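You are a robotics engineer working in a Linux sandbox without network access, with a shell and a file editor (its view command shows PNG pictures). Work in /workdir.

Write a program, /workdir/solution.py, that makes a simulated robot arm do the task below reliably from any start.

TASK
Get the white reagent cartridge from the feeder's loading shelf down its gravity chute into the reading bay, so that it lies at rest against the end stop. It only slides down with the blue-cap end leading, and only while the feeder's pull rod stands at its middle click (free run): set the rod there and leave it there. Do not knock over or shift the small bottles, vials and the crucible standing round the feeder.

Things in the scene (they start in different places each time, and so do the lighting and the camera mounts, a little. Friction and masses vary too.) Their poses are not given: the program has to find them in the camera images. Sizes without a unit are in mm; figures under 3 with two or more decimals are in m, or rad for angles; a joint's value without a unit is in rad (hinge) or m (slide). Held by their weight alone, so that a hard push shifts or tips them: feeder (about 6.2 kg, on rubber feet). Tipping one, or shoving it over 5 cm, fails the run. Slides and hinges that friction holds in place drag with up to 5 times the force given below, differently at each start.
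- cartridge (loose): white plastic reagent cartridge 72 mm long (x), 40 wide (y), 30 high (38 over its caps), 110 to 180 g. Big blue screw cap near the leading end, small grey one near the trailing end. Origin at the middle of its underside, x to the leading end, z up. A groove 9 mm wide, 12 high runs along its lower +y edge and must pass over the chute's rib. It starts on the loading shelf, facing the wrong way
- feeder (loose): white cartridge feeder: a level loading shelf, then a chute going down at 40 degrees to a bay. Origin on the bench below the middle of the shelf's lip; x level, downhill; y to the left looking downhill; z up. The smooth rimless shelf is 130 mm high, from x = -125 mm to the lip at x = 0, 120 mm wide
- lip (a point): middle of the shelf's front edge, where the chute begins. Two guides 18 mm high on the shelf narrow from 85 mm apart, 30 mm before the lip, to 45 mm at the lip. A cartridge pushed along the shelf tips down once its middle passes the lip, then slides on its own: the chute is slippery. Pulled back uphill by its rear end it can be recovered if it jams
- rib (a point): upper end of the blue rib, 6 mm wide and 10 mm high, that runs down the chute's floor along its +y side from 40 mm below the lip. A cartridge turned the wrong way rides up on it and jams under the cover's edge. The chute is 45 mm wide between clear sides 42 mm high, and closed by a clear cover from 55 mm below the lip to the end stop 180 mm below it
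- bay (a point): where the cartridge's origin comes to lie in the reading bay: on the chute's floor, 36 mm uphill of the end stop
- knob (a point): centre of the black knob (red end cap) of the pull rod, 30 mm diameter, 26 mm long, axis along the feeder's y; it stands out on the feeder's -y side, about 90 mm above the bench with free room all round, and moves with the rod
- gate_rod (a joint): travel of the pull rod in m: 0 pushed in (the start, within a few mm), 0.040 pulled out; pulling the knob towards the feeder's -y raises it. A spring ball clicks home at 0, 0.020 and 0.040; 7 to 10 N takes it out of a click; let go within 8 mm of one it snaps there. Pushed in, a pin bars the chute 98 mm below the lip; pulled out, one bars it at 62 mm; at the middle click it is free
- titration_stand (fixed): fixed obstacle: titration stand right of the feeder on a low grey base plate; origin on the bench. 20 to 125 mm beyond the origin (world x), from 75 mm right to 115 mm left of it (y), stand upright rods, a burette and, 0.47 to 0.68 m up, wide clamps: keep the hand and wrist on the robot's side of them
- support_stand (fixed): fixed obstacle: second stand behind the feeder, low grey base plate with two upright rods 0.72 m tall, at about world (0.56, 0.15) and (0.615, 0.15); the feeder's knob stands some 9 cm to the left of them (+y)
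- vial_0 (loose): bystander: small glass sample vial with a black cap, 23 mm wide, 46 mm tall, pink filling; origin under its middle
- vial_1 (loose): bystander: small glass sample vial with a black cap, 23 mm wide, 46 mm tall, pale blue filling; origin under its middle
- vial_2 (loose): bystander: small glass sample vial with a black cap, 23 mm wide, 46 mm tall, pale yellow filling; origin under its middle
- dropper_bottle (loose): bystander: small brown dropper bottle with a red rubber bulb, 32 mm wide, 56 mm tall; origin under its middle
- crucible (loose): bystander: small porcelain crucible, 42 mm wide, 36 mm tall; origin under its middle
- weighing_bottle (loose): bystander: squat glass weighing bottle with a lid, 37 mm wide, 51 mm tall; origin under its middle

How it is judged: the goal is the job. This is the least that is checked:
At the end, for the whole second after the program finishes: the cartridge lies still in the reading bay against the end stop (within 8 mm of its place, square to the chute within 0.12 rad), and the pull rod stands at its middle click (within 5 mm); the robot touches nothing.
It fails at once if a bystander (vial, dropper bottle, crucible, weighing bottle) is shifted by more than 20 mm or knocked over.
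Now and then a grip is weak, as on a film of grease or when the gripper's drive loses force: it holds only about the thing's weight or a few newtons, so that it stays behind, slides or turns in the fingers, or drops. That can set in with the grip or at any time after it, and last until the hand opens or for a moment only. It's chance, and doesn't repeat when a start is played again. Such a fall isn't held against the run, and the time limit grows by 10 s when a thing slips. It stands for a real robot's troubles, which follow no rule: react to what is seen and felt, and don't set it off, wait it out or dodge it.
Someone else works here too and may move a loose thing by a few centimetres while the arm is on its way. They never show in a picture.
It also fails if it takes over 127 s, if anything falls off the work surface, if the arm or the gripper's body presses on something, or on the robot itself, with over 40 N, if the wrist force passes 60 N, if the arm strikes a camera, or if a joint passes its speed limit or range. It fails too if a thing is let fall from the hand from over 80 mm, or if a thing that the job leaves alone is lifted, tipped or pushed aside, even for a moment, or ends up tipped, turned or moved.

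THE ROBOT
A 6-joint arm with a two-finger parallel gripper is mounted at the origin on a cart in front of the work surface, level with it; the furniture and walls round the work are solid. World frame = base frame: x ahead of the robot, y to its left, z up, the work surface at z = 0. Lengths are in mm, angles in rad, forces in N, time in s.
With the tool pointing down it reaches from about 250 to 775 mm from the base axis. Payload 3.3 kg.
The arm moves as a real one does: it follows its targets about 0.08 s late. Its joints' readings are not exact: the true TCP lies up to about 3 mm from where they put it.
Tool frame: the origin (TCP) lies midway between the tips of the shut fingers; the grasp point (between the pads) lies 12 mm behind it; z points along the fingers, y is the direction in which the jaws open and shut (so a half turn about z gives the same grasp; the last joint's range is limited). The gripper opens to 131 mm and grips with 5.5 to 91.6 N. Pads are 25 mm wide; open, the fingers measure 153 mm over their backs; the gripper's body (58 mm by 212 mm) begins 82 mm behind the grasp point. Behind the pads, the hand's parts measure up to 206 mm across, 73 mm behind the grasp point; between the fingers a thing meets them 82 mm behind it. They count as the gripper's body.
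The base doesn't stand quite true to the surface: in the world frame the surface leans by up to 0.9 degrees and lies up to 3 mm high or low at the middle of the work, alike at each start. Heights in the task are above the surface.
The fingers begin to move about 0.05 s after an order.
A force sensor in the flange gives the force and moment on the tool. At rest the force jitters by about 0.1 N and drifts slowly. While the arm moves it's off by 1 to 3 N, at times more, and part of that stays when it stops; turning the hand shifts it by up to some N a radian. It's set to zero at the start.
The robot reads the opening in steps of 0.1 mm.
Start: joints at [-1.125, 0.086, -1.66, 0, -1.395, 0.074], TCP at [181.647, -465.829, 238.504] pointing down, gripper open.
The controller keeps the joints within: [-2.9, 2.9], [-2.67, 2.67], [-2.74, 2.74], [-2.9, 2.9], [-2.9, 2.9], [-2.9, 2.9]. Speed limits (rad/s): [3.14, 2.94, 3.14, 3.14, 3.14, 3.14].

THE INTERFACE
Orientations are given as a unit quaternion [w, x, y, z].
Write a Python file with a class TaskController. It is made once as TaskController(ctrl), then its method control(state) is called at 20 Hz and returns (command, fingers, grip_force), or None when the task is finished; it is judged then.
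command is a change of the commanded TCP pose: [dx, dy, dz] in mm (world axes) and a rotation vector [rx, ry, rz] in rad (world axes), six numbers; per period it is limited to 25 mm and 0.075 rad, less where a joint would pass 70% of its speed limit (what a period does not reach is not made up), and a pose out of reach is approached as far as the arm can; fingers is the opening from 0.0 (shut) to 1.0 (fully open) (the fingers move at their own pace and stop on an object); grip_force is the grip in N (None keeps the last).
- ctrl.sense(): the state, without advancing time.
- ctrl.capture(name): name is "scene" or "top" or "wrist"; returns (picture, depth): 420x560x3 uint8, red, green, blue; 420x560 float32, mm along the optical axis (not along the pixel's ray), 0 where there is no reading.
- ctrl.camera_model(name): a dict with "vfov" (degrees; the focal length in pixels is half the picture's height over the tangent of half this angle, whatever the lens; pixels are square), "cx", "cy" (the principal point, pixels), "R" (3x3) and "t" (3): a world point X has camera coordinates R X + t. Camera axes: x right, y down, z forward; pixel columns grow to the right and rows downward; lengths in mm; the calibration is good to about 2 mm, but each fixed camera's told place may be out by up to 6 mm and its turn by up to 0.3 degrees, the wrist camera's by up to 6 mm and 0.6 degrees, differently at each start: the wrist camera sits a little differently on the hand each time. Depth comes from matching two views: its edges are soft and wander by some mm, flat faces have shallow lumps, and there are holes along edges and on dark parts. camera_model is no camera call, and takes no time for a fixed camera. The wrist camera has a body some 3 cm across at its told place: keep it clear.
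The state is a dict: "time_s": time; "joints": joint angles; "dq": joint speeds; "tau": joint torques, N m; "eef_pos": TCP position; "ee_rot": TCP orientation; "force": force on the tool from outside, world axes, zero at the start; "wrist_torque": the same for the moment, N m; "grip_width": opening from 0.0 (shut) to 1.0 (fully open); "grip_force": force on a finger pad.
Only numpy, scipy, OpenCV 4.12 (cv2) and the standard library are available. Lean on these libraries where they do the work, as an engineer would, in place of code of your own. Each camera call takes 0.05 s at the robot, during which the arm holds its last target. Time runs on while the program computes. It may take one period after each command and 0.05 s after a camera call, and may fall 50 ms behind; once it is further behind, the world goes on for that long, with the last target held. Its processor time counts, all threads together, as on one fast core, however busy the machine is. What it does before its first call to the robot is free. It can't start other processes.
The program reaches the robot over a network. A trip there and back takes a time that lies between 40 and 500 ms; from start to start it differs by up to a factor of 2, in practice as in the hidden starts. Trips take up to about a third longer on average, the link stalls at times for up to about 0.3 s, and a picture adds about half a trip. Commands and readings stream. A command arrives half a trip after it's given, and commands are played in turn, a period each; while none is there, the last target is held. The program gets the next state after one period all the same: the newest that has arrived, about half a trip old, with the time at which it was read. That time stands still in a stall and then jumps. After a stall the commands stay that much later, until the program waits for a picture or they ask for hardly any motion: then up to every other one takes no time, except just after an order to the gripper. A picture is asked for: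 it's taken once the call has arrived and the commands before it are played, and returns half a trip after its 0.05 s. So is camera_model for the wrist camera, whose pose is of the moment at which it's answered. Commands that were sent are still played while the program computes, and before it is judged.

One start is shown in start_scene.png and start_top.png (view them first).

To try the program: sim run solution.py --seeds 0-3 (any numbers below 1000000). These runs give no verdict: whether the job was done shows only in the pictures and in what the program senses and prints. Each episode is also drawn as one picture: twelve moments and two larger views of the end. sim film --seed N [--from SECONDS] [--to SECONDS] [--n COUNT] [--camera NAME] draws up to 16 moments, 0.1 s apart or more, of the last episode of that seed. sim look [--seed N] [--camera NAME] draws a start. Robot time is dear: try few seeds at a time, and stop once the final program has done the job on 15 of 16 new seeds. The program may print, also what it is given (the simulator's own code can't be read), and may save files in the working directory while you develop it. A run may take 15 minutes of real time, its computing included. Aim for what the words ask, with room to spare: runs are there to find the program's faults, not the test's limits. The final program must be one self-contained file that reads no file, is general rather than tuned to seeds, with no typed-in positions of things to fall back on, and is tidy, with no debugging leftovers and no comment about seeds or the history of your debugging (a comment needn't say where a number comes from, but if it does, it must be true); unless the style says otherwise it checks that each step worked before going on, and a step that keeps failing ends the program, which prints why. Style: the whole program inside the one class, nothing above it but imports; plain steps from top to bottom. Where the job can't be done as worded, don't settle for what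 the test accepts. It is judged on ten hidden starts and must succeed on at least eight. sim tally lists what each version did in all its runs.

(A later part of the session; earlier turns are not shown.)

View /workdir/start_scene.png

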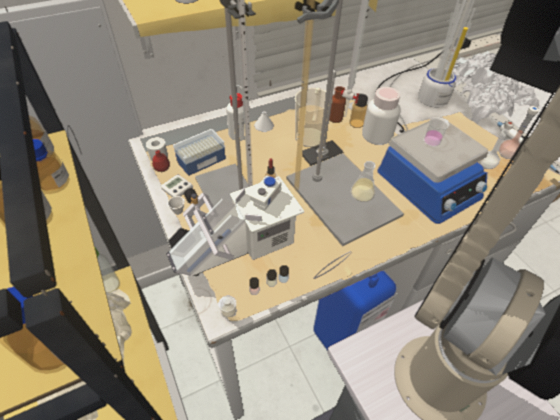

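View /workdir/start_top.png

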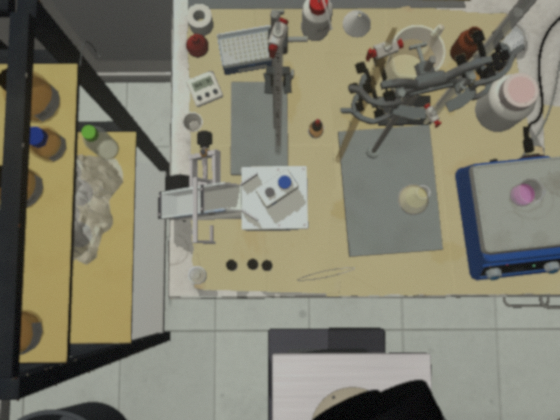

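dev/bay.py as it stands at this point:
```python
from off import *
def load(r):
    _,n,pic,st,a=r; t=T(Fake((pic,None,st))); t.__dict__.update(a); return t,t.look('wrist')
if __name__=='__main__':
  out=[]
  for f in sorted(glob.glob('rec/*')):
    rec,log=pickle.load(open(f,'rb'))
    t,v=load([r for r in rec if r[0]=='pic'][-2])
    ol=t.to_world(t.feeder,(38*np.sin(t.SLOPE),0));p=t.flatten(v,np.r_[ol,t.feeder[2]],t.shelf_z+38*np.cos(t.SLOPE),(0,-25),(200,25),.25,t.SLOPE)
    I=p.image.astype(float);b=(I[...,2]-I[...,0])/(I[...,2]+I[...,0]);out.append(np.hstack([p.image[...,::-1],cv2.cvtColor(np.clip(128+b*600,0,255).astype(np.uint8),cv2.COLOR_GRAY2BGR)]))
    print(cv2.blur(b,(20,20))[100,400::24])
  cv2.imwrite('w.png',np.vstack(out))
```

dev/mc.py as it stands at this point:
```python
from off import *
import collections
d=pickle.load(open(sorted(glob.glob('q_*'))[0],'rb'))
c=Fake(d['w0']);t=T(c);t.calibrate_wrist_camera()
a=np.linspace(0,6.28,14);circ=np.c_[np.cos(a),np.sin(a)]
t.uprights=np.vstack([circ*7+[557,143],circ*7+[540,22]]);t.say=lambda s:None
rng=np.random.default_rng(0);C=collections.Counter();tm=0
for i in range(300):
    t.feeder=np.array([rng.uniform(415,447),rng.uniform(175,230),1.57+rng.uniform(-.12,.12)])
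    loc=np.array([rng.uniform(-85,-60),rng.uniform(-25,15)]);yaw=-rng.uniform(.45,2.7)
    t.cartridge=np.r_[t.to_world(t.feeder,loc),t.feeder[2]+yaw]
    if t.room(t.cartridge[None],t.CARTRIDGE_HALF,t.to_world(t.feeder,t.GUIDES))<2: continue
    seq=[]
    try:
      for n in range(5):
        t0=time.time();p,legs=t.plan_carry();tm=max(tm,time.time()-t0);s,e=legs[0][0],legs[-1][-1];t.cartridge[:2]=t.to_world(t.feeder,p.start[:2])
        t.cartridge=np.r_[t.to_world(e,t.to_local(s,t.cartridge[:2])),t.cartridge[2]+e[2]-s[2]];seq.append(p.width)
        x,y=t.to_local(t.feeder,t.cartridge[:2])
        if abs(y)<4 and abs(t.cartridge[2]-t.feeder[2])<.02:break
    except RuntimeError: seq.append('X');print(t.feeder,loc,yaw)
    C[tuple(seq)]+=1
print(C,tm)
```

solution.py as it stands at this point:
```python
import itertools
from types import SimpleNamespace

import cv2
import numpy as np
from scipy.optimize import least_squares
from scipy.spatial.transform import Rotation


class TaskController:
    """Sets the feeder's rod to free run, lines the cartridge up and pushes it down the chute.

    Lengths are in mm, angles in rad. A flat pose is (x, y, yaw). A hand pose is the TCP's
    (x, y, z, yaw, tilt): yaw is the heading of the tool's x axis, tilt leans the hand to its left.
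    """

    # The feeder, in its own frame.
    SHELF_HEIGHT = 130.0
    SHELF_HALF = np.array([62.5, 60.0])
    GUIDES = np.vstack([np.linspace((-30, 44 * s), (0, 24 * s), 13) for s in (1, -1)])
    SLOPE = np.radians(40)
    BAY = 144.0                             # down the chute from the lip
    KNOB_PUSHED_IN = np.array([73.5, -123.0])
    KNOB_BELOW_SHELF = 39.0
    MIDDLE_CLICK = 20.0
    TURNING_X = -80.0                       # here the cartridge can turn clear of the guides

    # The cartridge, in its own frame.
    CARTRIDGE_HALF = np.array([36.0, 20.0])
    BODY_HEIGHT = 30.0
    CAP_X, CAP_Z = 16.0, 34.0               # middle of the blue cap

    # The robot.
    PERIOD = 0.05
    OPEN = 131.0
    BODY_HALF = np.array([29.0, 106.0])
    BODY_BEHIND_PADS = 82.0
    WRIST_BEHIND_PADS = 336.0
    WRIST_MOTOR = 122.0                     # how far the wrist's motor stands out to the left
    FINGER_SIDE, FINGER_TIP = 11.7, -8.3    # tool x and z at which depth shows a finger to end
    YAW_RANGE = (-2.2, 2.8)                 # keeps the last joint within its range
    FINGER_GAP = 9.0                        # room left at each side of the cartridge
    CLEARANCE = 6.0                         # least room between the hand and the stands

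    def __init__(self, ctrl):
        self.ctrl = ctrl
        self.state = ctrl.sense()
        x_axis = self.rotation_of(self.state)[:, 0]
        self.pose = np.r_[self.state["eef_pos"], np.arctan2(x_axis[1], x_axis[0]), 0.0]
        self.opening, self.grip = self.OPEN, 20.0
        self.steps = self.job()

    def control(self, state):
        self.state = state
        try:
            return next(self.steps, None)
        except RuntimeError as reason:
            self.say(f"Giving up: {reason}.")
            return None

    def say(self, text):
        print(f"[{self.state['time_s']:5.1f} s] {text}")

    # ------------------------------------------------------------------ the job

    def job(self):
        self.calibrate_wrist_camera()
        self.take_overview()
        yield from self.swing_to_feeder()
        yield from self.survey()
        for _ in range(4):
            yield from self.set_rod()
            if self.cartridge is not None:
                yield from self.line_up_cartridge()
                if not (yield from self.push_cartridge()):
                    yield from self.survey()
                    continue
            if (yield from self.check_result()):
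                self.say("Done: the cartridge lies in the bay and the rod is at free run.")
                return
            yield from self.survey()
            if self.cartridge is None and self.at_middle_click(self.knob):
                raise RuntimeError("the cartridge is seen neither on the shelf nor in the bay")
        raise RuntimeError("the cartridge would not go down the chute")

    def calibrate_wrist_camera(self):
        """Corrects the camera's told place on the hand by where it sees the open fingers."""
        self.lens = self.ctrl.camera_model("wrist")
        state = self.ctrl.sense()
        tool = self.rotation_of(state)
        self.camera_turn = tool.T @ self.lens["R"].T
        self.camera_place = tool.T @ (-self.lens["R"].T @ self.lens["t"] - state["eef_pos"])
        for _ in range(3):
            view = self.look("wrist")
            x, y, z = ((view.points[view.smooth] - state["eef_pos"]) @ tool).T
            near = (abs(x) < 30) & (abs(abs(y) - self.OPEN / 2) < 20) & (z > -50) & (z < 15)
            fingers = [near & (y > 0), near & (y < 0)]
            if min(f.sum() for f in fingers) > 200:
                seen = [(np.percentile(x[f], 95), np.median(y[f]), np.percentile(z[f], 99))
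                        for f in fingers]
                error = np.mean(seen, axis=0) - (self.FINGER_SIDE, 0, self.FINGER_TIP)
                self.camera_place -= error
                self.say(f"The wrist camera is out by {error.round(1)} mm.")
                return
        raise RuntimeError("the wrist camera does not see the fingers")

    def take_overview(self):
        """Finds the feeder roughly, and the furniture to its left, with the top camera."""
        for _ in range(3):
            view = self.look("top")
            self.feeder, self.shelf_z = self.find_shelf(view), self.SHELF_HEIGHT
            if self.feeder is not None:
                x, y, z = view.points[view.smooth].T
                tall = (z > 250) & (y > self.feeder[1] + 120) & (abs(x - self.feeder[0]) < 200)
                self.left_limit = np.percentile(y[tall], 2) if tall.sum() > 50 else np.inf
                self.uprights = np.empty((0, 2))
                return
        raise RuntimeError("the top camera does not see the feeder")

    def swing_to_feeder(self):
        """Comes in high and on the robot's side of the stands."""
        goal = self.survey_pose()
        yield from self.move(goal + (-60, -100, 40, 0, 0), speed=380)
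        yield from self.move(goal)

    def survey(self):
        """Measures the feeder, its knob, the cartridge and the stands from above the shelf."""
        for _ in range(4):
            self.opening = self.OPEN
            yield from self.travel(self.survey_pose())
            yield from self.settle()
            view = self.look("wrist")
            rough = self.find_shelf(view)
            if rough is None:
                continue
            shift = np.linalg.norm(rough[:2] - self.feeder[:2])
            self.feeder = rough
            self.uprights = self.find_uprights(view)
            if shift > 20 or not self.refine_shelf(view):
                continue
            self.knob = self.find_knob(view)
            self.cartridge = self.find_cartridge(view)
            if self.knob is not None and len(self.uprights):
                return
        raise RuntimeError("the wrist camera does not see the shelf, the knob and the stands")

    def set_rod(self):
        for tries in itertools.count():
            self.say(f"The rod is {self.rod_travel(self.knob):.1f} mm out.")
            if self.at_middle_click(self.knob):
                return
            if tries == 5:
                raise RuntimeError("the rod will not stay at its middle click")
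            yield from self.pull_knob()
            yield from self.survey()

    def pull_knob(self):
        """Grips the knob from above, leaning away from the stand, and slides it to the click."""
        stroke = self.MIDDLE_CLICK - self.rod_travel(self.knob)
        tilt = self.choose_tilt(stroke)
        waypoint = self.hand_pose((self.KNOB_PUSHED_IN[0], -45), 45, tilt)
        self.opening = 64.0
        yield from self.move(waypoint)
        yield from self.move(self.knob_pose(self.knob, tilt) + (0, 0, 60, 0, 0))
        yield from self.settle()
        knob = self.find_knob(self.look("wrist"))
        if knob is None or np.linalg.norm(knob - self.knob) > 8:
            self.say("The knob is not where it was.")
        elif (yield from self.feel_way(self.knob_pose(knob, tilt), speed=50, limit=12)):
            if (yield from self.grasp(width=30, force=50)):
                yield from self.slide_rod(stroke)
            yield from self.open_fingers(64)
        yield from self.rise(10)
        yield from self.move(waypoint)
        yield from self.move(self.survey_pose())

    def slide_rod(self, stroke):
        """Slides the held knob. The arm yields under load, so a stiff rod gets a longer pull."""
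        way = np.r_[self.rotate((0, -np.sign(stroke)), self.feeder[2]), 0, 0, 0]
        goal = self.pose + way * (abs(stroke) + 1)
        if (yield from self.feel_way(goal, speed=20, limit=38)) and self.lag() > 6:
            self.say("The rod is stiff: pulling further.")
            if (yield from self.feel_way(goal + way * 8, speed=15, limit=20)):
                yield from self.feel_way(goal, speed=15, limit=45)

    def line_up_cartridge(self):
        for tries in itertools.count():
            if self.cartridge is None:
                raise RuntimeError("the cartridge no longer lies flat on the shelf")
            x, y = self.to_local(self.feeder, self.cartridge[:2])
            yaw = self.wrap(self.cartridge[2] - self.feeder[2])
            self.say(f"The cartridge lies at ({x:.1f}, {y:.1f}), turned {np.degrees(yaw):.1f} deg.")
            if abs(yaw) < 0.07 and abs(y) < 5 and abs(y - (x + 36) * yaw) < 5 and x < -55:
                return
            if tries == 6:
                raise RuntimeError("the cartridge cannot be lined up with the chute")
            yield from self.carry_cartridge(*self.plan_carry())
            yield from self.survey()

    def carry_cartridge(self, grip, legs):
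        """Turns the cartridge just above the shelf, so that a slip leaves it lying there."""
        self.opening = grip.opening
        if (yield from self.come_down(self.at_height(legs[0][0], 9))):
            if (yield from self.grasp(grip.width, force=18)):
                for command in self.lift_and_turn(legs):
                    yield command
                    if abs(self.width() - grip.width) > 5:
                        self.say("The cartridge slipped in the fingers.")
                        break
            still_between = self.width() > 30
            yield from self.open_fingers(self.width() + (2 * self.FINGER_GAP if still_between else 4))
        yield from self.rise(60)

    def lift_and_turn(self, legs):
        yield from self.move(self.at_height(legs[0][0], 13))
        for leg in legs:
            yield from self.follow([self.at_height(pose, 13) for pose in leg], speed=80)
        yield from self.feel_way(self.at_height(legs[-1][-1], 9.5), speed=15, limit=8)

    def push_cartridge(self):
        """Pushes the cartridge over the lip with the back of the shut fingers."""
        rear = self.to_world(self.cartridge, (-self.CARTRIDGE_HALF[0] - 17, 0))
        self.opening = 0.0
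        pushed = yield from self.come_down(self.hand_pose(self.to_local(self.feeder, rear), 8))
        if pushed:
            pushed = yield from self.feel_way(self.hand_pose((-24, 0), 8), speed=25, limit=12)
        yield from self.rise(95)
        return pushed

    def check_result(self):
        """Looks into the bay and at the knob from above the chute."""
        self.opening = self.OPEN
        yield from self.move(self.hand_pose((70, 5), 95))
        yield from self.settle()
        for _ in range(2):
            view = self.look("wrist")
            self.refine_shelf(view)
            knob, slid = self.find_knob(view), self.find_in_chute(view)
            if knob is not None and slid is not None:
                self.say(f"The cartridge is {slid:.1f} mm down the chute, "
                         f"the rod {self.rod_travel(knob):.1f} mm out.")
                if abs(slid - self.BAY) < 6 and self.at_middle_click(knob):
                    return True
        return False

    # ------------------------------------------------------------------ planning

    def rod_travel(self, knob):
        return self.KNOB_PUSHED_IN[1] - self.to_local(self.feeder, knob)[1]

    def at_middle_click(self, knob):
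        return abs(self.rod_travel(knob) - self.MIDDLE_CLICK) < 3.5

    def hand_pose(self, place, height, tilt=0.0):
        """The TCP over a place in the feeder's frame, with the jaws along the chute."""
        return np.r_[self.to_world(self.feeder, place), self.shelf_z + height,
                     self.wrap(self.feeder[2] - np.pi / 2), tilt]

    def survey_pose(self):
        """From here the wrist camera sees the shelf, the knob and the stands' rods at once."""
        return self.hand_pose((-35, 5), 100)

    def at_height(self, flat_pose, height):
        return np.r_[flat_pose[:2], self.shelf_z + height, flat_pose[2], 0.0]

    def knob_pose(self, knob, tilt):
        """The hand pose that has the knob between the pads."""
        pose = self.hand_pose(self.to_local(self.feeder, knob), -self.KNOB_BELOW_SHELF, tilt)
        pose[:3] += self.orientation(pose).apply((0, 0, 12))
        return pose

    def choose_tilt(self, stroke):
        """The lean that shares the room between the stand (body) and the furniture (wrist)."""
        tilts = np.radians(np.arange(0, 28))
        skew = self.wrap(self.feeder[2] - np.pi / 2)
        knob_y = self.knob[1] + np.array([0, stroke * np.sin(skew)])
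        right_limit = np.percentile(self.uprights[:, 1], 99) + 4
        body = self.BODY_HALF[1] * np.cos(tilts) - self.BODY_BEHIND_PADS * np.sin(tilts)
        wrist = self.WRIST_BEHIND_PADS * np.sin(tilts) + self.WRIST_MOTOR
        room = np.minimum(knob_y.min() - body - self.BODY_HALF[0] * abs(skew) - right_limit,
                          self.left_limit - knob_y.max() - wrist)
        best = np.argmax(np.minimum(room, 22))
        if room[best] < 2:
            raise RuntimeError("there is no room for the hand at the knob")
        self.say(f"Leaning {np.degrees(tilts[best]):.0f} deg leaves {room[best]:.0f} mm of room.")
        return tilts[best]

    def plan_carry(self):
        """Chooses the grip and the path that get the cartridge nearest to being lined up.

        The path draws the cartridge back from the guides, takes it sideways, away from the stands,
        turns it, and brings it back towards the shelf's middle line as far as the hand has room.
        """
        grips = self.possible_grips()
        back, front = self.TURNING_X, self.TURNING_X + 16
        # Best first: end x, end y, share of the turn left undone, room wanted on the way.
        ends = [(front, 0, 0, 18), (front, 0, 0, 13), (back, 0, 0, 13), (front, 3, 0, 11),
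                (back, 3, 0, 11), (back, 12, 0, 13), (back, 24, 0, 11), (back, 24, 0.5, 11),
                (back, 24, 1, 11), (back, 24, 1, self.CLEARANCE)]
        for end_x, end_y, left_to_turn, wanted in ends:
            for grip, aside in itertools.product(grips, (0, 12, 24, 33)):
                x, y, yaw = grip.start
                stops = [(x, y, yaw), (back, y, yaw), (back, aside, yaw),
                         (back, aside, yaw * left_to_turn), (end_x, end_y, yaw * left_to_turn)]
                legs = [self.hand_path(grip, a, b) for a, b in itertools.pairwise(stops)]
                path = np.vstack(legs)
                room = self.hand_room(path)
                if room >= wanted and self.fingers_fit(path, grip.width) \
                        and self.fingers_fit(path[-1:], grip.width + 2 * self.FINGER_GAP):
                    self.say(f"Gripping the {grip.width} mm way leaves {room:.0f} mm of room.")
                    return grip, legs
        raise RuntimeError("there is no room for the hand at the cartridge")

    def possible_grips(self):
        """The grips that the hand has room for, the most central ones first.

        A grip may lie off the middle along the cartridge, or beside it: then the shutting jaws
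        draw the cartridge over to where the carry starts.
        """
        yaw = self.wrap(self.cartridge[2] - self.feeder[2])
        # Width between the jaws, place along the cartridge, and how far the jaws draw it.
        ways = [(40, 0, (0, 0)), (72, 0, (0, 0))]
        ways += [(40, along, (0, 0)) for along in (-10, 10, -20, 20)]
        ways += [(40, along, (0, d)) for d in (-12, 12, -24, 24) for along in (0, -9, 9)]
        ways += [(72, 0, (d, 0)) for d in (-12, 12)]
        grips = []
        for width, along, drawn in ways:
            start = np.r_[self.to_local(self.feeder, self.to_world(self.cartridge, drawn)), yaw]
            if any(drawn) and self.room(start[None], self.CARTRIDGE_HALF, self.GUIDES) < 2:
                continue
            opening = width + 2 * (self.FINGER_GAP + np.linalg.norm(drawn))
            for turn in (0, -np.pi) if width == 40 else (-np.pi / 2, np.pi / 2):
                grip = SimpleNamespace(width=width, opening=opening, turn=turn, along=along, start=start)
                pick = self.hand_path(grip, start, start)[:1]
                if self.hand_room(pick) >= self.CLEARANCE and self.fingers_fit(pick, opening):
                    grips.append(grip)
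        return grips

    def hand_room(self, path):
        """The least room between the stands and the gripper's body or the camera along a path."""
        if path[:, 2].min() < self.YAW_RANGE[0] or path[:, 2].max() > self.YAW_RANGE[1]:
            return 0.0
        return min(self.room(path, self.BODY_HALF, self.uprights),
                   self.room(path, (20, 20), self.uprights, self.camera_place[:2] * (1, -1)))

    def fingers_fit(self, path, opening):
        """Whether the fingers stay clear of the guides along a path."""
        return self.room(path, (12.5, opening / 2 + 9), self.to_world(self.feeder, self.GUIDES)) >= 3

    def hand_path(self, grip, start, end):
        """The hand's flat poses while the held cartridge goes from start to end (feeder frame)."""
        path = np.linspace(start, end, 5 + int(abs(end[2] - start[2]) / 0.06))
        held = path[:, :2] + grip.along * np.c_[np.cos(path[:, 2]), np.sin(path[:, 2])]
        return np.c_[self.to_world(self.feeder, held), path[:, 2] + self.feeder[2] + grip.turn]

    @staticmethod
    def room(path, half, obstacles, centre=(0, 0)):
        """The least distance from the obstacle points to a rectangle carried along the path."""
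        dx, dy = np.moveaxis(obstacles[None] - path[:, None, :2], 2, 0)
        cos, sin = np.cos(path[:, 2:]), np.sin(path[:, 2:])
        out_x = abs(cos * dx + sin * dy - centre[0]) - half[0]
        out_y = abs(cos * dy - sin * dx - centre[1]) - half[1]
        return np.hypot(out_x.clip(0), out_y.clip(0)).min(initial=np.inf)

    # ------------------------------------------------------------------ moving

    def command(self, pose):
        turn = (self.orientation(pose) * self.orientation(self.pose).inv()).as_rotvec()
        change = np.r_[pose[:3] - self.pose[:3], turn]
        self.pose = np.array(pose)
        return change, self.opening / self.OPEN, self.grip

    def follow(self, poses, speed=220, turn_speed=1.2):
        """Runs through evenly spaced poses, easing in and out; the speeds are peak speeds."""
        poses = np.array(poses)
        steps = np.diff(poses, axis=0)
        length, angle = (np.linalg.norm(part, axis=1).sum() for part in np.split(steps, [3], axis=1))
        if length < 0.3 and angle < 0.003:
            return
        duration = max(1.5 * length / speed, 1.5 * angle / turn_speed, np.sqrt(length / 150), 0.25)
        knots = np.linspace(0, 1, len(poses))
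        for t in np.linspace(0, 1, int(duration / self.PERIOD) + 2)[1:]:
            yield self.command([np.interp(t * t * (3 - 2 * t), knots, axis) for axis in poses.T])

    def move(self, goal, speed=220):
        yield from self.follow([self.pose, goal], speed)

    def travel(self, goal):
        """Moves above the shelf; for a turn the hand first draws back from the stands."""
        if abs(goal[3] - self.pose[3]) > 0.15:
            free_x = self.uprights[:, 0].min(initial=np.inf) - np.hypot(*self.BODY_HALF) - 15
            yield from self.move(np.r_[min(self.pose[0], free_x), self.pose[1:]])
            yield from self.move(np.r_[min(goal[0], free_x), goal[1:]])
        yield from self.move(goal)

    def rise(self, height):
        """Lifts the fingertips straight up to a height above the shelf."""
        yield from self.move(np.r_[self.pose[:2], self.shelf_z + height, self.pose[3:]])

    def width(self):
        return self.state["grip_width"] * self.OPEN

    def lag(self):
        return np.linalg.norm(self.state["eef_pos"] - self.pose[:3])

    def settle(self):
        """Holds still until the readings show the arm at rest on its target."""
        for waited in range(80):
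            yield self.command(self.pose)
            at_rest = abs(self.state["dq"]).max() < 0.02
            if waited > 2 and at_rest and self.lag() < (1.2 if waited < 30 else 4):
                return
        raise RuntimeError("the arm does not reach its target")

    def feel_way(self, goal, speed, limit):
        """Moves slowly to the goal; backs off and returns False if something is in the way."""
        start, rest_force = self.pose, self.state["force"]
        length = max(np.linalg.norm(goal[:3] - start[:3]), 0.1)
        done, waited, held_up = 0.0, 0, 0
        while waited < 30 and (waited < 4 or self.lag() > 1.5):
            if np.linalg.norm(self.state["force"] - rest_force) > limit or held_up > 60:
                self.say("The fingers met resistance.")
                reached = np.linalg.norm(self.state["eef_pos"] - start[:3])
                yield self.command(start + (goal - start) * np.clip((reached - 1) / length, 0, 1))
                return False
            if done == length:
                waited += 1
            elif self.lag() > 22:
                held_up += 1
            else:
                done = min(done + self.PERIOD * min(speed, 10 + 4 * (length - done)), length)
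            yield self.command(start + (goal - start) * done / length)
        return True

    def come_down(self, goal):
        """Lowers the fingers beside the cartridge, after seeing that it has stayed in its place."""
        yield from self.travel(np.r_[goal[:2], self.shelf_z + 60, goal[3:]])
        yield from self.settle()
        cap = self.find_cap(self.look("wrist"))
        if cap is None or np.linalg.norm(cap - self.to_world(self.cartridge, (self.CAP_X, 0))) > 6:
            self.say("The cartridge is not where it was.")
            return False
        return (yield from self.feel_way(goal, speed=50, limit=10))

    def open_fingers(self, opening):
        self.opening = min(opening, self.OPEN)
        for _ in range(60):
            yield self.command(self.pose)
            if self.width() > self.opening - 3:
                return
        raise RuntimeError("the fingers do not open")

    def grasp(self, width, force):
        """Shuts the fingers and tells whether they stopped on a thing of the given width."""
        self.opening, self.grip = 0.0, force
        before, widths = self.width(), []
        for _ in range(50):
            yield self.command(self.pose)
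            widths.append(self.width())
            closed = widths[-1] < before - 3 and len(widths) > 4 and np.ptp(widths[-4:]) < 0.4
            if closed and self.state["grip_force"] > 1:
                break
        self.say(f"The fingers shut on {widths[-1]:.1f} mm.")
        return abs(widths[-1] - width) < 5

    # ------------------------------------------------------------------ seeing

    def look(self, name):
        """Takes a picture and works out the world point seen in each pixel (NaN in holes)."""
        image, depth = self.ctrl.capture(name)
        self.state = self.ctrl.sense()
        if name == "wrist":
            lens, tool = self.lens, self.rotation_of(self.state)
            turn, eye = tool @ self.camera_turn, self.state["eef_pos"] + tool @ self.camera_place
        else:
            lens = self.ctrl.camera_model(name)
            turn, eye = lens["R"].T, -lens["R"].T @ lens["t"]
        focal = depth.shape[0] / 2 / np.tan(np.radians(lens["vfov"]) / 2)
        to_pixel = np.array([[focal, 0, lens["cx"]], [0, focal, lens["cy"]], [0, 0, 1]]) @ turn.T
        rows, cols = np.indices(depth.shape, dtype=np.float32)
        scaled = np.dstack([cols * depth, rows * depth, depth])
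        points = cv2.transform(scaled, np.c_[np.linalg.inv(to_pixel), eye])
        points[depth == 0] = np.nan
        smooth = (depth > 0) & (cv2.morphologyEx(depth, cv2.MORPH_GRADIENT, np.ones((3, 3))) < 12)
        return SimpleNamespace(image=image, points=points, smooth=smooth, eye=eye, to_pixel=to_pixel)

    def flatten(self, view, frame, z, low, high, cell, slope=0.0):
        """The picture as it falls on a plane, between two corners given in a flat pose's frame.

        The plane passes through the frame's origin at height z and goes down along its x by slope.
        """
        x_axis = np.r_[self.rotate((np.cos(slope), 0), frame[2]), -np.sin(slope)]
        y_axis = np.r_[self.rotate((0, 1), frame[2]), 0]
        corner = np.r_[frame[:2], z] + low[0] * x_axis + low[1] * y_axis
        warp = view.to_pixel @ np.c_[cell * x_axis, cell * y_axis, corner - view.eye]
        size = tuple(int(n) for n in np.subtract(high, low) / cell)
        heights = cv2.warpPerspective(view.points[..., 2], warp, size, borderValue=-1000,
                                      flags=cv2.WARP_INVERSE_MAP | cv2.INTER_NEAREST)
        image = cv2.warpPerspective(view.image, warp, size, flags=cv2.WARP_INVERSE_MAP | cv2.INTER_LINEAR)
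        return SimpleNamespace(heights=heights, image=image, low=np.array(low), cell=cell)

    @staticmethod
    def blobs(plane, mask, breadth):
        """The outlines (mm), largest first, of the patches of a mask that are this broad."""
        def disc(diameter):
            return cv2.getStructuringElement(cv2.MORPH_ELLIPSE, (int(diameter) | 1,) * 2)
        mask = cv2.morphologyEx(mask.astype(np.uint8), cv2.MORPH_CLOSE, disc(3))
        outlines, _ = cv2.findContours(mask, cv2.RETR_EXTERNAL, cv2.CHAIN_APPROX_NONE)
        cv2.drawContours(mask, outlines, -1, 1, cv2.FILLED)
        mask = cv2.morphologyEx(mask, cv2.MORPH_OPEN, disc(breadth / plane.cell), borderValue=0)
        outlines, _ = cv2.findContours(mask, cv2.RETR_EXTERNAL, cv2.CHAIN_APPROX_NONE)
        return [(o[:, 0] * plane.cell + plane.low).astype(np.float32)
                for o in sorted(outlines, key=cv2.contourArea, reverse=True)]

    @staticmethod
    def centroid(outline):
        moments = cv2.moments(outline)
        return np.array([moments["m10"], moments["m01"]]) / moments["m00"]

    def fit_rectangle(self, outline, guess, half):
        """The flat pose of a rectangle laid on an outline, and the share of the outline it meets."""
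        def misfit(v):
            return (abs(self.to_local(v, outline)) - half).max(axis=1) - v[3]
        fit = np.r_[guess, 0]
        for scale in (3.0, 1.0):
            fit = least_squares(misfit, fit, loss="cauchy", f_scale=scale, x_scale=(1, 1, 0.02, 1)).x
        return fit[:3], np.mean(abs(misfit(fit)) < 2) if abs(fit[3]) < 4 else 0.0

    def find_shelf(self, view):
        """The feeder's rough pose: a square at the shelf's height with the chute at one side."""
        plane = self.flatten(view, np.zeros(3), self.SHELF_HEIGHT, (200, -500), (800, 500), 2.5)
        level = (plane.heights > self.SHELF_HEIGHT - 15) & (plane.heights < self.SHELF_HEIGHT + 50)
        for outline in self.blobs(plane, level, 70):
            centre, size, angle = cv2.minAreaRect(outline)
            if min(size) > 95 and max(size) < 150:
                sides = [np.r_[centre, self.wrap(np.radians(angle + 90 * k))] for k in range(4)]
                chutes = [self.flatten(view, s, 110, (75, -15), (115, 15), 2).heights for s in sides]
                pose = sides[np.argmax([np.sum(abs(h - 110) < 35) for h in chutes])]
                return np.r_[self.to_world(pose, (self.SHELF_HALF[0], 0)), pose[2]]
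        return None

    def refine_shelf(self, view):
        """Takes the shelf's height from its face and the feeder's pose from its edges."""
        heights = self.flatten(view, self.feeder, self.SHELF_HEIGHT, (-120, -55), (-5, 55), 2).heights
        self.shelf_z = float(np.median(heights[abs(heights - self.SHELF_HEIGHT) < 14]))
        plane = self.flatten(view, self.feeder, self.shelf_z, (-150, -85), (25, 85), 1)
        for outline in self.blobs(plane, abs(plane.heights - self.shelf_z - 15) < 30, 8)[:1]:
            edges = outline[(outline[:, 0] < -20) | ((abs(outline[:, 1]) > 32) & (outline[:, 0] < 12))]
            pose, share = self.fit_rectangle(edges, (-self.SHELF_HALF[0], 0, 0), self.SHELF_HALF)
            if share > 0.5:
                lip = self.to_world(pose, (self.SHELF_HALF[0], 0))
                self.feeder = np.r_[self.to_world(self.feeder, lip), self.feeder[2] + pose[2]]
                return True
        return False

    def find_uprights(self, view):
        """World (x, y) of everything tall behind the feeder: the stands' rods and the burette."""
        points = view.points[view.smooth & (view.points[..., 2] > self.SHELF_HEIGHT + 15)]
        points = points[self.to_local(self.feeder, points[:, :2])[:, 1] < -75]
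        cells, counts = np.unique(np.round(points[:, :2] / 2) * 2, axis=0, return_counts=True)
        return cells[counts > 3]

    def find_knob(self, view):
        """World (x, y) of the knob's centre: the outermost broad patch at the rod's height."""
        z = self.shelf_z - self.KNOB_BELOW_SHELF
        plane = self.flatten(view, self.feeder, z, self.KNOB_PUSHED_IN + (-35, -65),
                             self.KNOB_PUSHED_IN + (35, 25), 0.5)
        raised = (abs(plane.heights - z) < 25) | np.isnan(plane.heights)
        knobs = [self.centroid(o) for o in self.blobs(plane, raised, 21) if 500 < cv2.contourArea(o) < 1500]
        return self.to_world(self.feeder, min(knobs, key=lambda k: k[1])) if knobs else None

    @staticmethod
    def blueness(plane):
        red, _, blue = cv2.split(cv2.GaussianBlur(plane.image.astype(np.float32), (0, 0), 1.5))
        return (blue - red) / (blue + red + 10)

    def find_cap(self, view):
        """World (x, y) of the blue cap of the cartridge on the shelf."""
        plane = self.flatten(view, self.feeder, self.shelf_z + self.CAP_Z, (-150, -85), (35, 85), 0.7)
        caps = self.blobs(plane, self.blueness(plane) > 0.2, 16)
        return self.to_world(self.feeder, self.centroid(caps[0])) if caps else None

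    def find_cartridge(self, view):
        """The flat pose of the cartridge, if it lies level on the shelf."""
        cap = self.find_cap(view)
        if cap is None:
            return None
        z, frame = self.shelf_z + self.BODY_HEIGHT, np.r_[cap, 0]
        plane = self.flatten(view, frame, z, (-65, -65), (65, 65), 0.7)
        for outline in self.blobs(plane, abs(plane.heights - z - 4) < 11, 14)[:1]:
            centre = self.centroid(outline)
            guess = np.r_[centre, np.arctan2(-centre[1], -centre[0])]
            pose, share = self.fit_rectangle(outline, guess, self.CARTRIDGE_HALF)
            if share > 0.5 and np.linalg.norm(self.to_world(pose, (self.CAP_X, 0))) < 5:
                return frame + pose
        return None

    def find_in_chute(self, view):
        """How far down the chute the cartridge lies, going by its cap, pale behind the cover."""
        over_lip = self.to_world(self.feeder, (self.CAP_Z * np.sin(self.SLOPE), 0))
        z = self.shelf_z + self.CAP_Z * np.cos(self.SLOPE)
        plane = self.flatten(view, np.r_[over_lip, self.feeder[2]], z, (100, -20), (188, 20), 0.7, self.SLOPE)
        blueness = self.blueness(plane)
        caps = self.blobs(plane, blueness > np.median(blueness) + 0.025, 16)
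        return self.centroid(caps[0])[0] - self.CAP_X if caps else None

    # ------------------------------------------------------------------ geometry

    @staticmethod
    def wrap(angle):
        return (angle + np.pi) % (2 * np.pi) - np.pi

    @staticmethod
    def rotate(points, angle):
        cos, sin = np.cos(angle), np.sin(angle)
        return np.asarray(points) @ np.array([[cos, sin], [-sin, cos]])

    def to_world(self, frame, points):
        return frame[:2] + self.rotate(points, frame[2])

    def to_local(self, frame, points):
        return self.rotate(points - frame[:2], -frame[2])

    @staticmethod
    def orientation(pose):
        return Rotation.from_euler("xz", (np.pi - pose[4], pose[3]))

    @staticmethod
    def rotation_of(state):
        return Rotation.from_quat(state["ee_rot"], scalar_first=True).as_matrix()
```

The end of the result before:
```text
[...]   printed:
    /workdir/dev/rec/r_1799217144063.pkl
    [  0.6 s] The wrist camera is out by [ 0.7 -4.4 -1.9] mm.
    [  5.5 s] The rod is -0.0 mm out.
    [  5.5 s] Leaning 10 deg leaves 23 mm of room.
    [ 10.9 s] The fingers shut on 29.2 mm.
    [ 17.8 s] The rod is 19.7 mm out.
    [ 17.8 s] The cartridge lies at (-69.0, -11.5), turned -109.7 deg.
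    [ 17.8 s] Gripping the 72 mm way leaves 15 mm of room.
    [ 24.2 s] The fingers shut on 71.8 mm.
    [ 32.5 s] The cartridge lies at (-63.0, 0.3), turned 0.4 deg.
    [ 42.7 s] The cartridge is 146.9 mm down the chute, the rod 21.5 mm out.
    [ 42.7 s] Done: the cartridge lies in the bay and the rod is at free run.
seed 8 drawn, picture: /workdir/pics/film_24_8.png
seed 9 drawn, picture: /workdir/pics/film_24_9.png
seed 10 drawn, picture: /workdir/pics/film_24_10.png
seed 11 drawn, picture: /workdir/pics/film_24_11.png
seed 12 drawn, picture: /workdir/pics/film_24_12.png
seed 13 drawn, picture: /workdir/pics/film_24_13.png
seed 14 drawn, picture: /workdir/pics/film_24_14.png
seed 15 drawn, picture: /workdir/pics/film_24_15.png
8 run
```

```bash
cd /workdir/dev; python3 -c "
from bay import *
rec,log=pickle.load(open('rec/r_1799217044761.pkl','rb'))
for s,p,o in log[::2]:
    if 24<s['time_s']<28.5: print(round(s['time_s'],2),p[:4].round(1),s['eef_pos'].round(1),s['force'].round(1),round(s['grip_width']*131,1),round(s['grip_force'],1))
out=[]
for f in ('rec/r_1799217044888.pkl','rec/r_1799217126311.pkl'):
  rec,log=pickle.load(open(f,'rb'))
  P=[r for r in rec if r[0]=='pic']
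  t,v=load(P[5]);print(t.feeder,t.cartridge,t.uprights.tolist())
  for g in t.possible_grips(): print(g,t.hand_room(t.hand_path(g,g.start,g.start)))
  out.append(np.hstack([P[i][2][0][:300,:,::-1] for i in (4,5,6)]))
cv2.imwrite('w.png',np.vstack(out))
"
```

View /workdir/dev/w.png

```text
24.09 [436.3 115.4 137.7  -0.6] [436.2 114.8 137.9] [-0.3  0.9  0.1] 90.0 0.0
24.18 [436.3 115.4 137.7  -0.6] [436.2 114.8 137.9] [-0.5  0.8  0. ] 90.0 0.0
24.25 [436.3 115.4 137.7  -0.6] [436.2 114.8 137.9] [-0.5  0.8  0.1] 90.0 0.0
24.28 [436.3 115.4 137.7  -0.6] [436.2 114.8 137.9] [-0.3  0.9  0.2] 90.0 0.0
24.38 [436.3 115.4 137.7  -0.6] [436.2 114.8 137.9] [-0.2  0.6  0.2] 89.1 0.0
24.59 [436.3 115.4 137.7  -0.6] [436.2 114.8 137.9] [-0.6  0.8  0.2] 71.8 18.0
24.68 [436.3 115.4 138.   -0.6] [436.2 114.9 137.9] [-0.4  0.5  0.3] 71.8 18.0
24.77 [436.3 115.4 139.7  -0.6] [436.2 115.  137.9] [0.  0.7 0.4] 71.8 18.0
24.89 [436.3 115.4 141.4  -0.6] [436.1 115.1 137.9] [-0.1  0.6  0.5] 71.8 18.0
24.97 [436.3 114.4 141.7  -0.6] [436.1 115.1 137.9] [-0.5  0.5  0.2] 71.8 18.0
25.07 [436.5 108.8 141.7  -0.6] [436.2 115.1 137.9] [-0.3  0.7  0.3] 71.8 18.0
25.19 [436.7 103.2 141.7  -0.6] [436.2 115.1 137.9] [-0.1  0.8  0.5] 71.8 18.0
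25.21 [437.6 102.2 141.7  -0.6] [436.2 115.1 137.9] [-0.3  0.8  0.1] 71.8 18.0
25.3 [442.3 102.4 141.7  -0.6] [436.2 115.1 137.9] [-0.4  0.7  0.4] 71.8 18.0
25.47 [447.1 102.6 141.7  -0.6] [435.3 114.7 138.8] [-0.2  0.6 -1.3] 71.8 18.0
25.57 [447.9 102.6 141.7  -0.6] [435.7 114.1 140.3] [-0.8  1.7 -1.8] 71.8 18.0
25.69 [447.9 102.6 141.7  -0.5] [437.6 108.1 142.6] [ 0.3  0.4 -1.3] 71.8 18.0
25.79 [447.9 102.6 141.7  -0.4] [438.9 103.8 143.8] [-0.3  0.1 -1.4] 71.8 18.0
25.89 [447.9 102.6 141.7  -0.3] [439.3 102.3 143.5] [-1.2  1.1 -1.4] 71.8 18.0
25.99 [447.9 102.6 141.7  -0.2] [443.6 102.2 143.2] [-0.2  1.2 -0.7] 71.8 18.0
26.07 [447.9 102.6 141.7  -0.1] [447.3 102.5 142.8] [ 0.7  1.2 -1.5] 71.8 15.4
26.07 [447.9 102.6 141.7  -0. ] [447.3 102.5 142.8] [ 0.7  1.2 -1.5] 71.8 15.4
26.28 [447.9 102.6 141.7   0. ] [448.3 102.5 142.2] [0.2 1.4 0.7] 71.8 10.6
26.37 [447.8 103.5 141.7   0. ] [448.3 102.5 142.1] [0.5 0.8 0.6] 71.8 10.6
26.48 [447.6 108.9 141.7   0. ] [448.3 102.5 142.1] [0.5 1.4 0.9] 71.8 10.6
26.57 [447.4 115.4 141.7   0. ] [448.3 102.5 142.2] [0.2 1.6 0.6] 71.8 10.5
26.6 [447.3 118.6 141.7   0. ] [448.3 102.5 142.2] [ 0.1  0.9 -0.1] 71.8 10.5
26.7 [447.3 118.6 140.2   0. ] [448.3 102.5 142.2] [-0.2  1.   0.4] 71.8 18.0
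26.83 [447.3 118.6 138.7   0. ] [448.3 102.5 142.2] [-0.1  1.6  2.7] 71.8 18.0
26.97 [447.3 118.6 138.2   0. ] [448.4 102.5 142.2] [0.4 1.5 4. ] 71.8 18.0
27.01 [447.3 118.6 138.2   0. ] [448.3 102.5 142.2] [-0.3  1.5  3.7] 71.8 18.0
27.11 [447.3 118.6 138.2   0. ] [447.9 104.3 142.3] [ 0.   0.  -0.4] 71.8 18.0
27.27 [447.3 118.6 138.2   0. ] [447.6 115.2 142.4] [-0.8  1.6  0.9] 71.8 18.0
27.38 [447.3 118.6 141.7   0. ] [447.6 118.  142.3] [-0.5 -0.7 10.3] 71.8 18.0
27.48 [447.3 118.6 141.7   0. ] [447.7 118.1 142.2] [-0.5 -1.1 18.5] 71.8 18.0
27.59 [447.3 118.6 141.7   0. ] [447.7 118.  141.9] [-1.2 -1.8 19.6] 71.8 18.1
27.68 [447.3 118.6 141.7   0. ] [447.7 118.  141.9] [-1.5 -1.8 19.7] 71.8 18.1
27.77 [447.3 118.6 141.7   0. ] [447.7 118.  141.9] [-1.3 -1.6 19.6] 71.8 18.1
27.85 [447.3 118.6 141.7   0. ] [447.7 118.  141.9] [-1.4 -1.7 19.6] 71.8 18.1
27.93 [447.3 118.6 141.7   0. ] [447.9 118.1 142. ] [-0.8  1.5  0.4] 72.1 0.1
28.02 [447.3 118.6 141.7   0. ] [447.9 118.1 141.9] [-0.8  1.5  0.1] 84.8 0.0
28.12 [447.3 118.6 145.2   0. ] [447.9 118.1 142. ] [-0.9  1.8 -0.3] 89.1 0.0
28.22 [447.3 118.6 153.9   0. ] [447.9 118.1 142. ] [-0.8  1.7 -0.2] 89.7 0.0
28.32 [447.3 118.6 165.2   0. ] [447.9 118.3 142. ] [-0.9  1.7 -0.1] 89.8 0.0
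28.49 [447.3 118.6 176.5   0. ] [447.7 118.3 142. ] [-0.8  1.7  0. ] 89.8 0.0
[446.91 179.87   1.49] [452.47 109.17   0.69] [[532.0, 18.0], [532.0, 20.0], [532.0, 22.0], [532.0, 24.0], [534.0, 20.0], [534.0, 22.0], [534.0, 24.0], [534.0, 26.0], [536.0, 22.0], [536.0, 24.0], [536.0, 26.0], [536.0, 28.0], [538.0, 24.0], [538.0, 26.0], [538.0, 28.0], [540.0, 24.0], [540.0, 26.0], [540.0, 28.0], [542.0, 24.0], [542.0, 26.0], [544.0, 22.0], [544.0, 24.0], [544.0, 26.0], [550.0, 138.0], [550.0, 140.0], [550.0, 142.0], [550.0, 144.0], [550.0, 146.0], [552.0, 136.0], [552.0, 138.0], [552.0, 140.0], [552.0, 142.0], [552.0, 144.0], [552.0, 146.0], [554.0, 136.0], [554.0, 138.0], [556.0, 136.0]]
namespace(width=40, opening=np.float64(58.0), turn=0, along=0, start=array([-70.02, -11.2 ,  -0.8 ])) 6.811855351522953
namespace(width=40, opening=np.float64(58.0), turn=0, along=-10, start=array([-70.02, -11.2 ,  -0.8 ])) 9.733649249951867
namespace(width=40, opening=np.float64(58.0), turn=0, along=-20, start=array([-70.02, -11.2 ,  -0.8 ])) 10.096585350586647
namespace(width=40, opening=np.float64(82.0), turn=0, along=0, start=array([-61.38,  -2.87,  -0.8 ])) 14.446259952419254
namespace(width=40, opening=np.float64(82.0), turn=0, along=-9, start=array([-61.38,  -2.87,  -0.8 ])) 21.385901282321495
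namespace(width=40, opening=np.float64(82.0), turn=0, along=9, start=array([-61.38,  -2.87,  -0.8 ])) 10.006196977273172
[444.59 218.38   1.63] [461.79 151.79  -0.64] [[532.0, 20.0], [532.0, 22.0], [532.0, 24.0], [534.0, 20.0], [534.0, 22.0], [534.0, 24.0], [534.0, 26.0], [536.0, 22.0], [536.0, 24.0], [536.0, 26.0], [538.0, 24.0], [538.0, 26.0], [540.0, 24.0], [540.0, 26.0], [542.0, 22.0], [542.0, 24.0], [544.0, 22.0], [550.0, 138.0], [550.0, 140.0], [550.0, 142.0], [550.0, 144.0], [550.0, 146.0], [552.0, 138.0], [552.0, 140.0], [552.0, 142.0], [552.0, 144.0], [552.0, 146.0], [552.0, 148.0], [554.0, 144.0], [554.0, 146.0], [554.0, 148.0], [556.0, 146.0], [556.0, 148.0], [558.0, 146.0], [608.0, 146.0], [608.0, 148.0]]
namespace(width=40, opening=np.float64(58.0), turn=0, along=0, start=array([-67.52, -13.12,  -2.28])) 34.01428531854018
namespace(width=72, opening=np.float64(90.0), turn=1.5707963267948966, along=0, start=array([-67.52, -13.12,  -2.28])) 12.916713711570424
namespace(width=40, opening=np.float64(58.0), turn=0, along=-10, start=array([-67.52, -13.12,  -2.28])) 34.44676709480017
namespace(width=40, opening=np.float64(58.0), turn=0, along=10, start=array([-67.52, -13.12,  -2.28])) 34.01428531854016
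namespace(width=40, opening=np.float64(58.0), turn=0, along=-20, start=array([-67.52, -13.12,  -2.28])) 37.35514047891934
namespace(width=40, opening=np.float64(58.0), turn=0, along=20, start=array([-67.52, -13.12,  -2.28])) 25.02296772765228
namespace(width=40, opening=np.float64(82.0), turn=0, along=0, start=array([-76.66,  -5.35,  -2.28])) 45.022967727652286
namespace(width=40, opening=np.float64(82.0), turn=0, along=-9, start=array([-76.66,  -5.35,  -2.28])) 46.22812926386632
namespace(width=40, opening=np.float64(82.0), turn=0, along=9, start=array([-76.66,  -5.35,  -2.28])) 36.0229677276523
namespace(width=40, opening=np.float64(106.0), turn=0, along=0, start=array([-85.8 ,   2.42,  -2.28])) 45.022967727652244
namespace(width=40, opening=np.float64(106.0), turn=0, along=-9, start=array([-85.8 ,   2.42,  -2.28])) 54.02296772765226
namespace(width=40, opening=np.float64(106.0), turn=0, along=9, start=array([-85.8 ,   2.42,  -2.28])) 36.02296772765226
namespace(width=72, opening=np.float64(114.0), turn=1.5707963267948966, along=0, start=array([-75.29, -22.27,  -2.28])) 12.916713711570438
```

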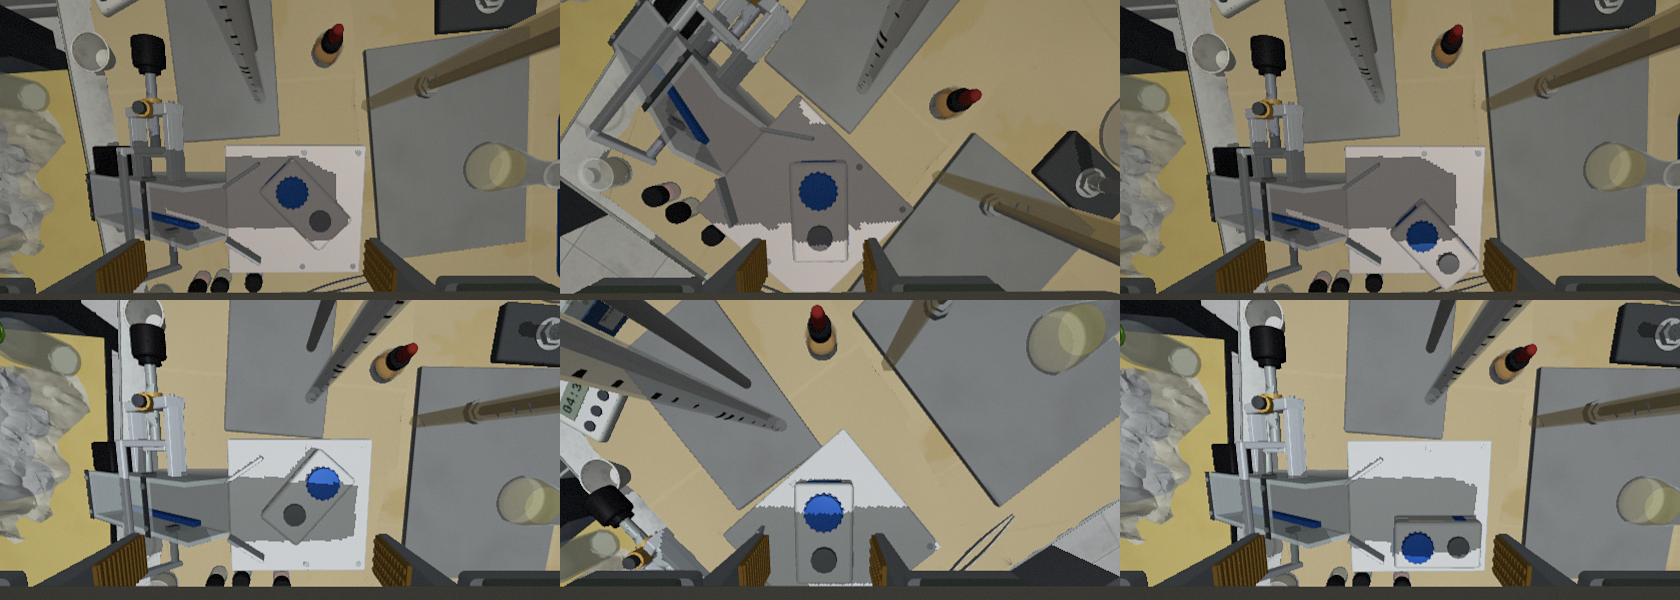

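```bash
cd /workdir; python3 - <<'E'
s=open('solution.py').read()
def block(a,b,t):
    global s
    s=s[:s.index(a)]+t+s[s.index(b):]
block("    def plan_carry","    def possible_grips",'''    def plan_carry(self):
        """Chooses the grip and the path that get the cartridge nearest to being lined up.

        The path takes the cartridge to a spot clear of the guides and the stands, turns it there,
        and brings it back towards the shelf's middle line as far as the hand has room.
        """
        grips = self.possible_grips()
        back, front = self.TURNING_X, self.TURNING_X + 16
        # Best first: end x, end y, share of the turn left undone, room wanted on the way.
        ends = [(front, 0, 0, 18), (front, 0, 0, 13), (back, 0, 0, 13), (back, 12, 0, 13),
                (back, 24, 0, 11), (back, 24, 0.5, 11), (back, 24, 1, 11), (back, 24, 1, self.CLEARANCE)]
        for (end_x, end_y, undone, wanted), grip, aside in itertools.product(ends, grips, (0, 12, 24, 33)):
            x, y, yaw = grip.start
            stops = [(back, aside, yaw), (back, aside, yaw * undone), (end_x, end_y, yaw * undone)]
            turn = [self.hand_path(grip, a, b) for a, b in itertools.pairwise(stops)]
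            if not self.path_is_free(turn, grip.width, wanted):
                continue
            if not self.fingers_fit(turn[-1][-1:], grip.width + 2 * self.FINGER_GAP):
                continue
            for corner in (grip.start, (back, y, yaw), (x, aside, yaw)):
                route = list(itertools.pairwise([grip.start, corner, stops[0]]))
                legs = [self.hand_path(grip, a, b) for a, b in route]
                carried = np.vstack([np.linspace(a, b, 8) for a, b in route])
                at_guides = [self.room(p, self.CARTRIDGE_HALF, self.GUIDES) for p in (carried, carried[:1])]
                if at_guides[0] >= min(at_guides[1], 3) and self.path_is_free(legs, grip.width, wanted):
                    room = self.hand_room(np.vstack(legs + turn))
                    self.say(f"Gripping the {grip.width} mm way leaves {room:.0f} mm of room.")
                    return grip, legs + turn
        raise RuntimeError("there is no room for the hand at the cartridge")

''')
s=s.replace('''    def hand_room(''','''    def path_is_free(self, legs, width, wanted):
        path = np.vstack(legs)
        return self.hand_room(path) >= wanted and self.fingers_fit(path, width)

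    def hand_room(''')
open('solution.py','w').write(s)
E
cd dev; sed -i 's/uniform(415,447)/uniform(418,450)/; s/uniform(-85,-60),rng.uniform(-25,15)/uniform(-80,-60),rng.uniform(-20,15)/; s/t.say=lambda s:None/M=[];t.say=lambda s:M.append(float(s.split()[6]))/; s/print(C,tm)/print(C,tm,np.percentile(M,[0,1,5,50]))/' mc.py; python3 mc.py
cat > fault.py <<'E'

_C = TaskController
class TaskController(_C):
    """Test only: first knob grip too weak, first carry let go half way, one stale cartridge pose."""
    n=0; stale=0
    def grasp(s,width,force):
        s.n+=1
        return (yield from super().grasp(width,5.5 if s.n==1 else force))
    def come_down(s,goal):
        s.stale+=1
        if s.stale==1: s.cartridge=s.cartridge+(15,0,0)
        return (yield from super().come_down(goal))
    def lift_and_turn(s,legs):
        for i,c in enumerate(super().lift_and_turn(legs)):
            if s.stale==2 and i==30: s.opening=s.width()+8
            yield c
E
cd ..; cat solution.py dev/hook.py dev/fault.py > dev/dbg2.py; sim run dev/dbg2.py --seeds 10-11 | grep -v '  knob'
```

```text
[  0.8 s] The wrist camera is out by [-3.2  2.9  0.1] mm.
[445.23 198.67   1.53] [-62.09 -17.  ] -2.6305017008896447
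Counter({(40,): 137, (72,): 95, (40, 72): 44, (72, 72, 72, 72, 72): 12, (40, 72, 72, 72, 72): 11, ('X',): 1}) 0.23148226737976074 [11. 13. 13. 20.]
seed 10: ran (73.09 s, 0.14 s of it while the program computed)
  peaks (forces smoothed over 0.04 s; joint_speed as a share of its limit): {'wrist_N': 19.59, 'joint_speed': 0.4}
  printed:
    /workdir/dev/rec/r_1799217359062.pkl
    [  0.9 s] The wrist camera is out by [-2.9 -2.6  3.5] mm.
    [  6.2 s] The rod is 0.7 mm out.
    [  6.2 s] Leaning 18 deg leaves 14 mm of room.
    [ 12.4 s] The fingers shut on 29.8 mm.
    [ 14.9 s] The rod is stiff: pulling further.
    [ 24.1 s] The rod is 0.1 mm out.
    [ 24.1 s] Leaning 18 deg leaves 14 mm of room.
    [ 30.5 s] The fingers shut on 29.2 mm.
    [ 37.9 s] The rod is 17.0 mm out.
    [ 37.9 s] The cartridge lies at (-69.8, -10.1), turned -46.0 deg.
    [ 37.9 s] Gripping the 40 mm way leaves 15 mm of room.
    [ 41.3 s] The cartridge is not where it was.
    [ 44.6 s] The cartridge lies at (-70.3, -9.4), turned -46.2 deg.
    [ 44.6 s] Gripping the 40 mm way leaves 14 mm of room.
    [ 51.0 s] The fingers shut on 39.9 mm.
    [ 53.3 s] The cartridge slipped in the fingers.
    [ 59.1 s] The cartridge lies at (-77.7, 2.6), turned -1.6 deg.
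    [ 71.5 s] The cartridge is 145.6 mm down the chute, the rod 18.0 mm out.
    [ 71.5 s] Done: the cartridge lies in the bay and the rod is at free run.
seed 11: ran (80.58 s, 0.07 s of it while the program computed)
  peaks (forces smoothed over 0.04 s; joint_speed as a share of its limit): {'wrist_N': 16.26, 'joint_speed': 0.42}
  printed:
    /workdir/dev/rec/r_1799217359095.pkl
    [  1.1 s] The wrist camera is out by [-4.1  3.2  3.3] mm.
    [  6.5 s] The rod is -1.2 mm out.
    [  6.5 s] Leaning 17 deg leaves 18 mm of room.
    [ 13.0 s] The fingers shut on 29.8 mm.
    [ 20.8 s] The rod is -0.4 mm out.
    [ 20.8 s] Leaning 17 deg leaves 19 mm of room.
    [ 27.2 s] The fingers shut on 29.2 mm.
    [ 34.0 s] The rod is 20.3 mm out.
    [ 34.0 s] The cartridge lies at (-69.7, 9.2), turned -114.3 deg.
    [ 34.0 s] Gripping the 40 mm way leaves 20 mm of room.
    [ 36.9 s] The cartridge is not where it was.
    [ 39.5 s] The cartridge lies at (-70.0, 9.1), turned -113.7 deg.
    [ 39.5 s] Gripping the 40 mm way leaves 21 mm of room.
    [ 45.2 s] The fingers shut on 39.9 mm.
    [ 47.5 s] The cartridge slipped in the fingers.
    [ 52.5 s] The cartridge lies at (-79.8, -0.3), turned -45.0 deg.
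    [ 52.5 s] Gripping the 40 mm way leaves 20 mm of room.
    [ 58.5 s] The fingers shut on 39.9 mm.
    [ 67.0 s] The cartridge lies at (-64.2, -0.3), turned 0.7 deg.
    [ 78.9 s] The cartridge is 144.4 mm down the chute, the rod 18.9 mm out.
    [ 78.9 s] Done: the cartridge lies in the bay and the rod is at free run.
seed 10 drawn, picture: /workdir/pics/film_26_10.png
seed 11 drawn, picture: /workdir/pics/film_26_11.png
2 run
```

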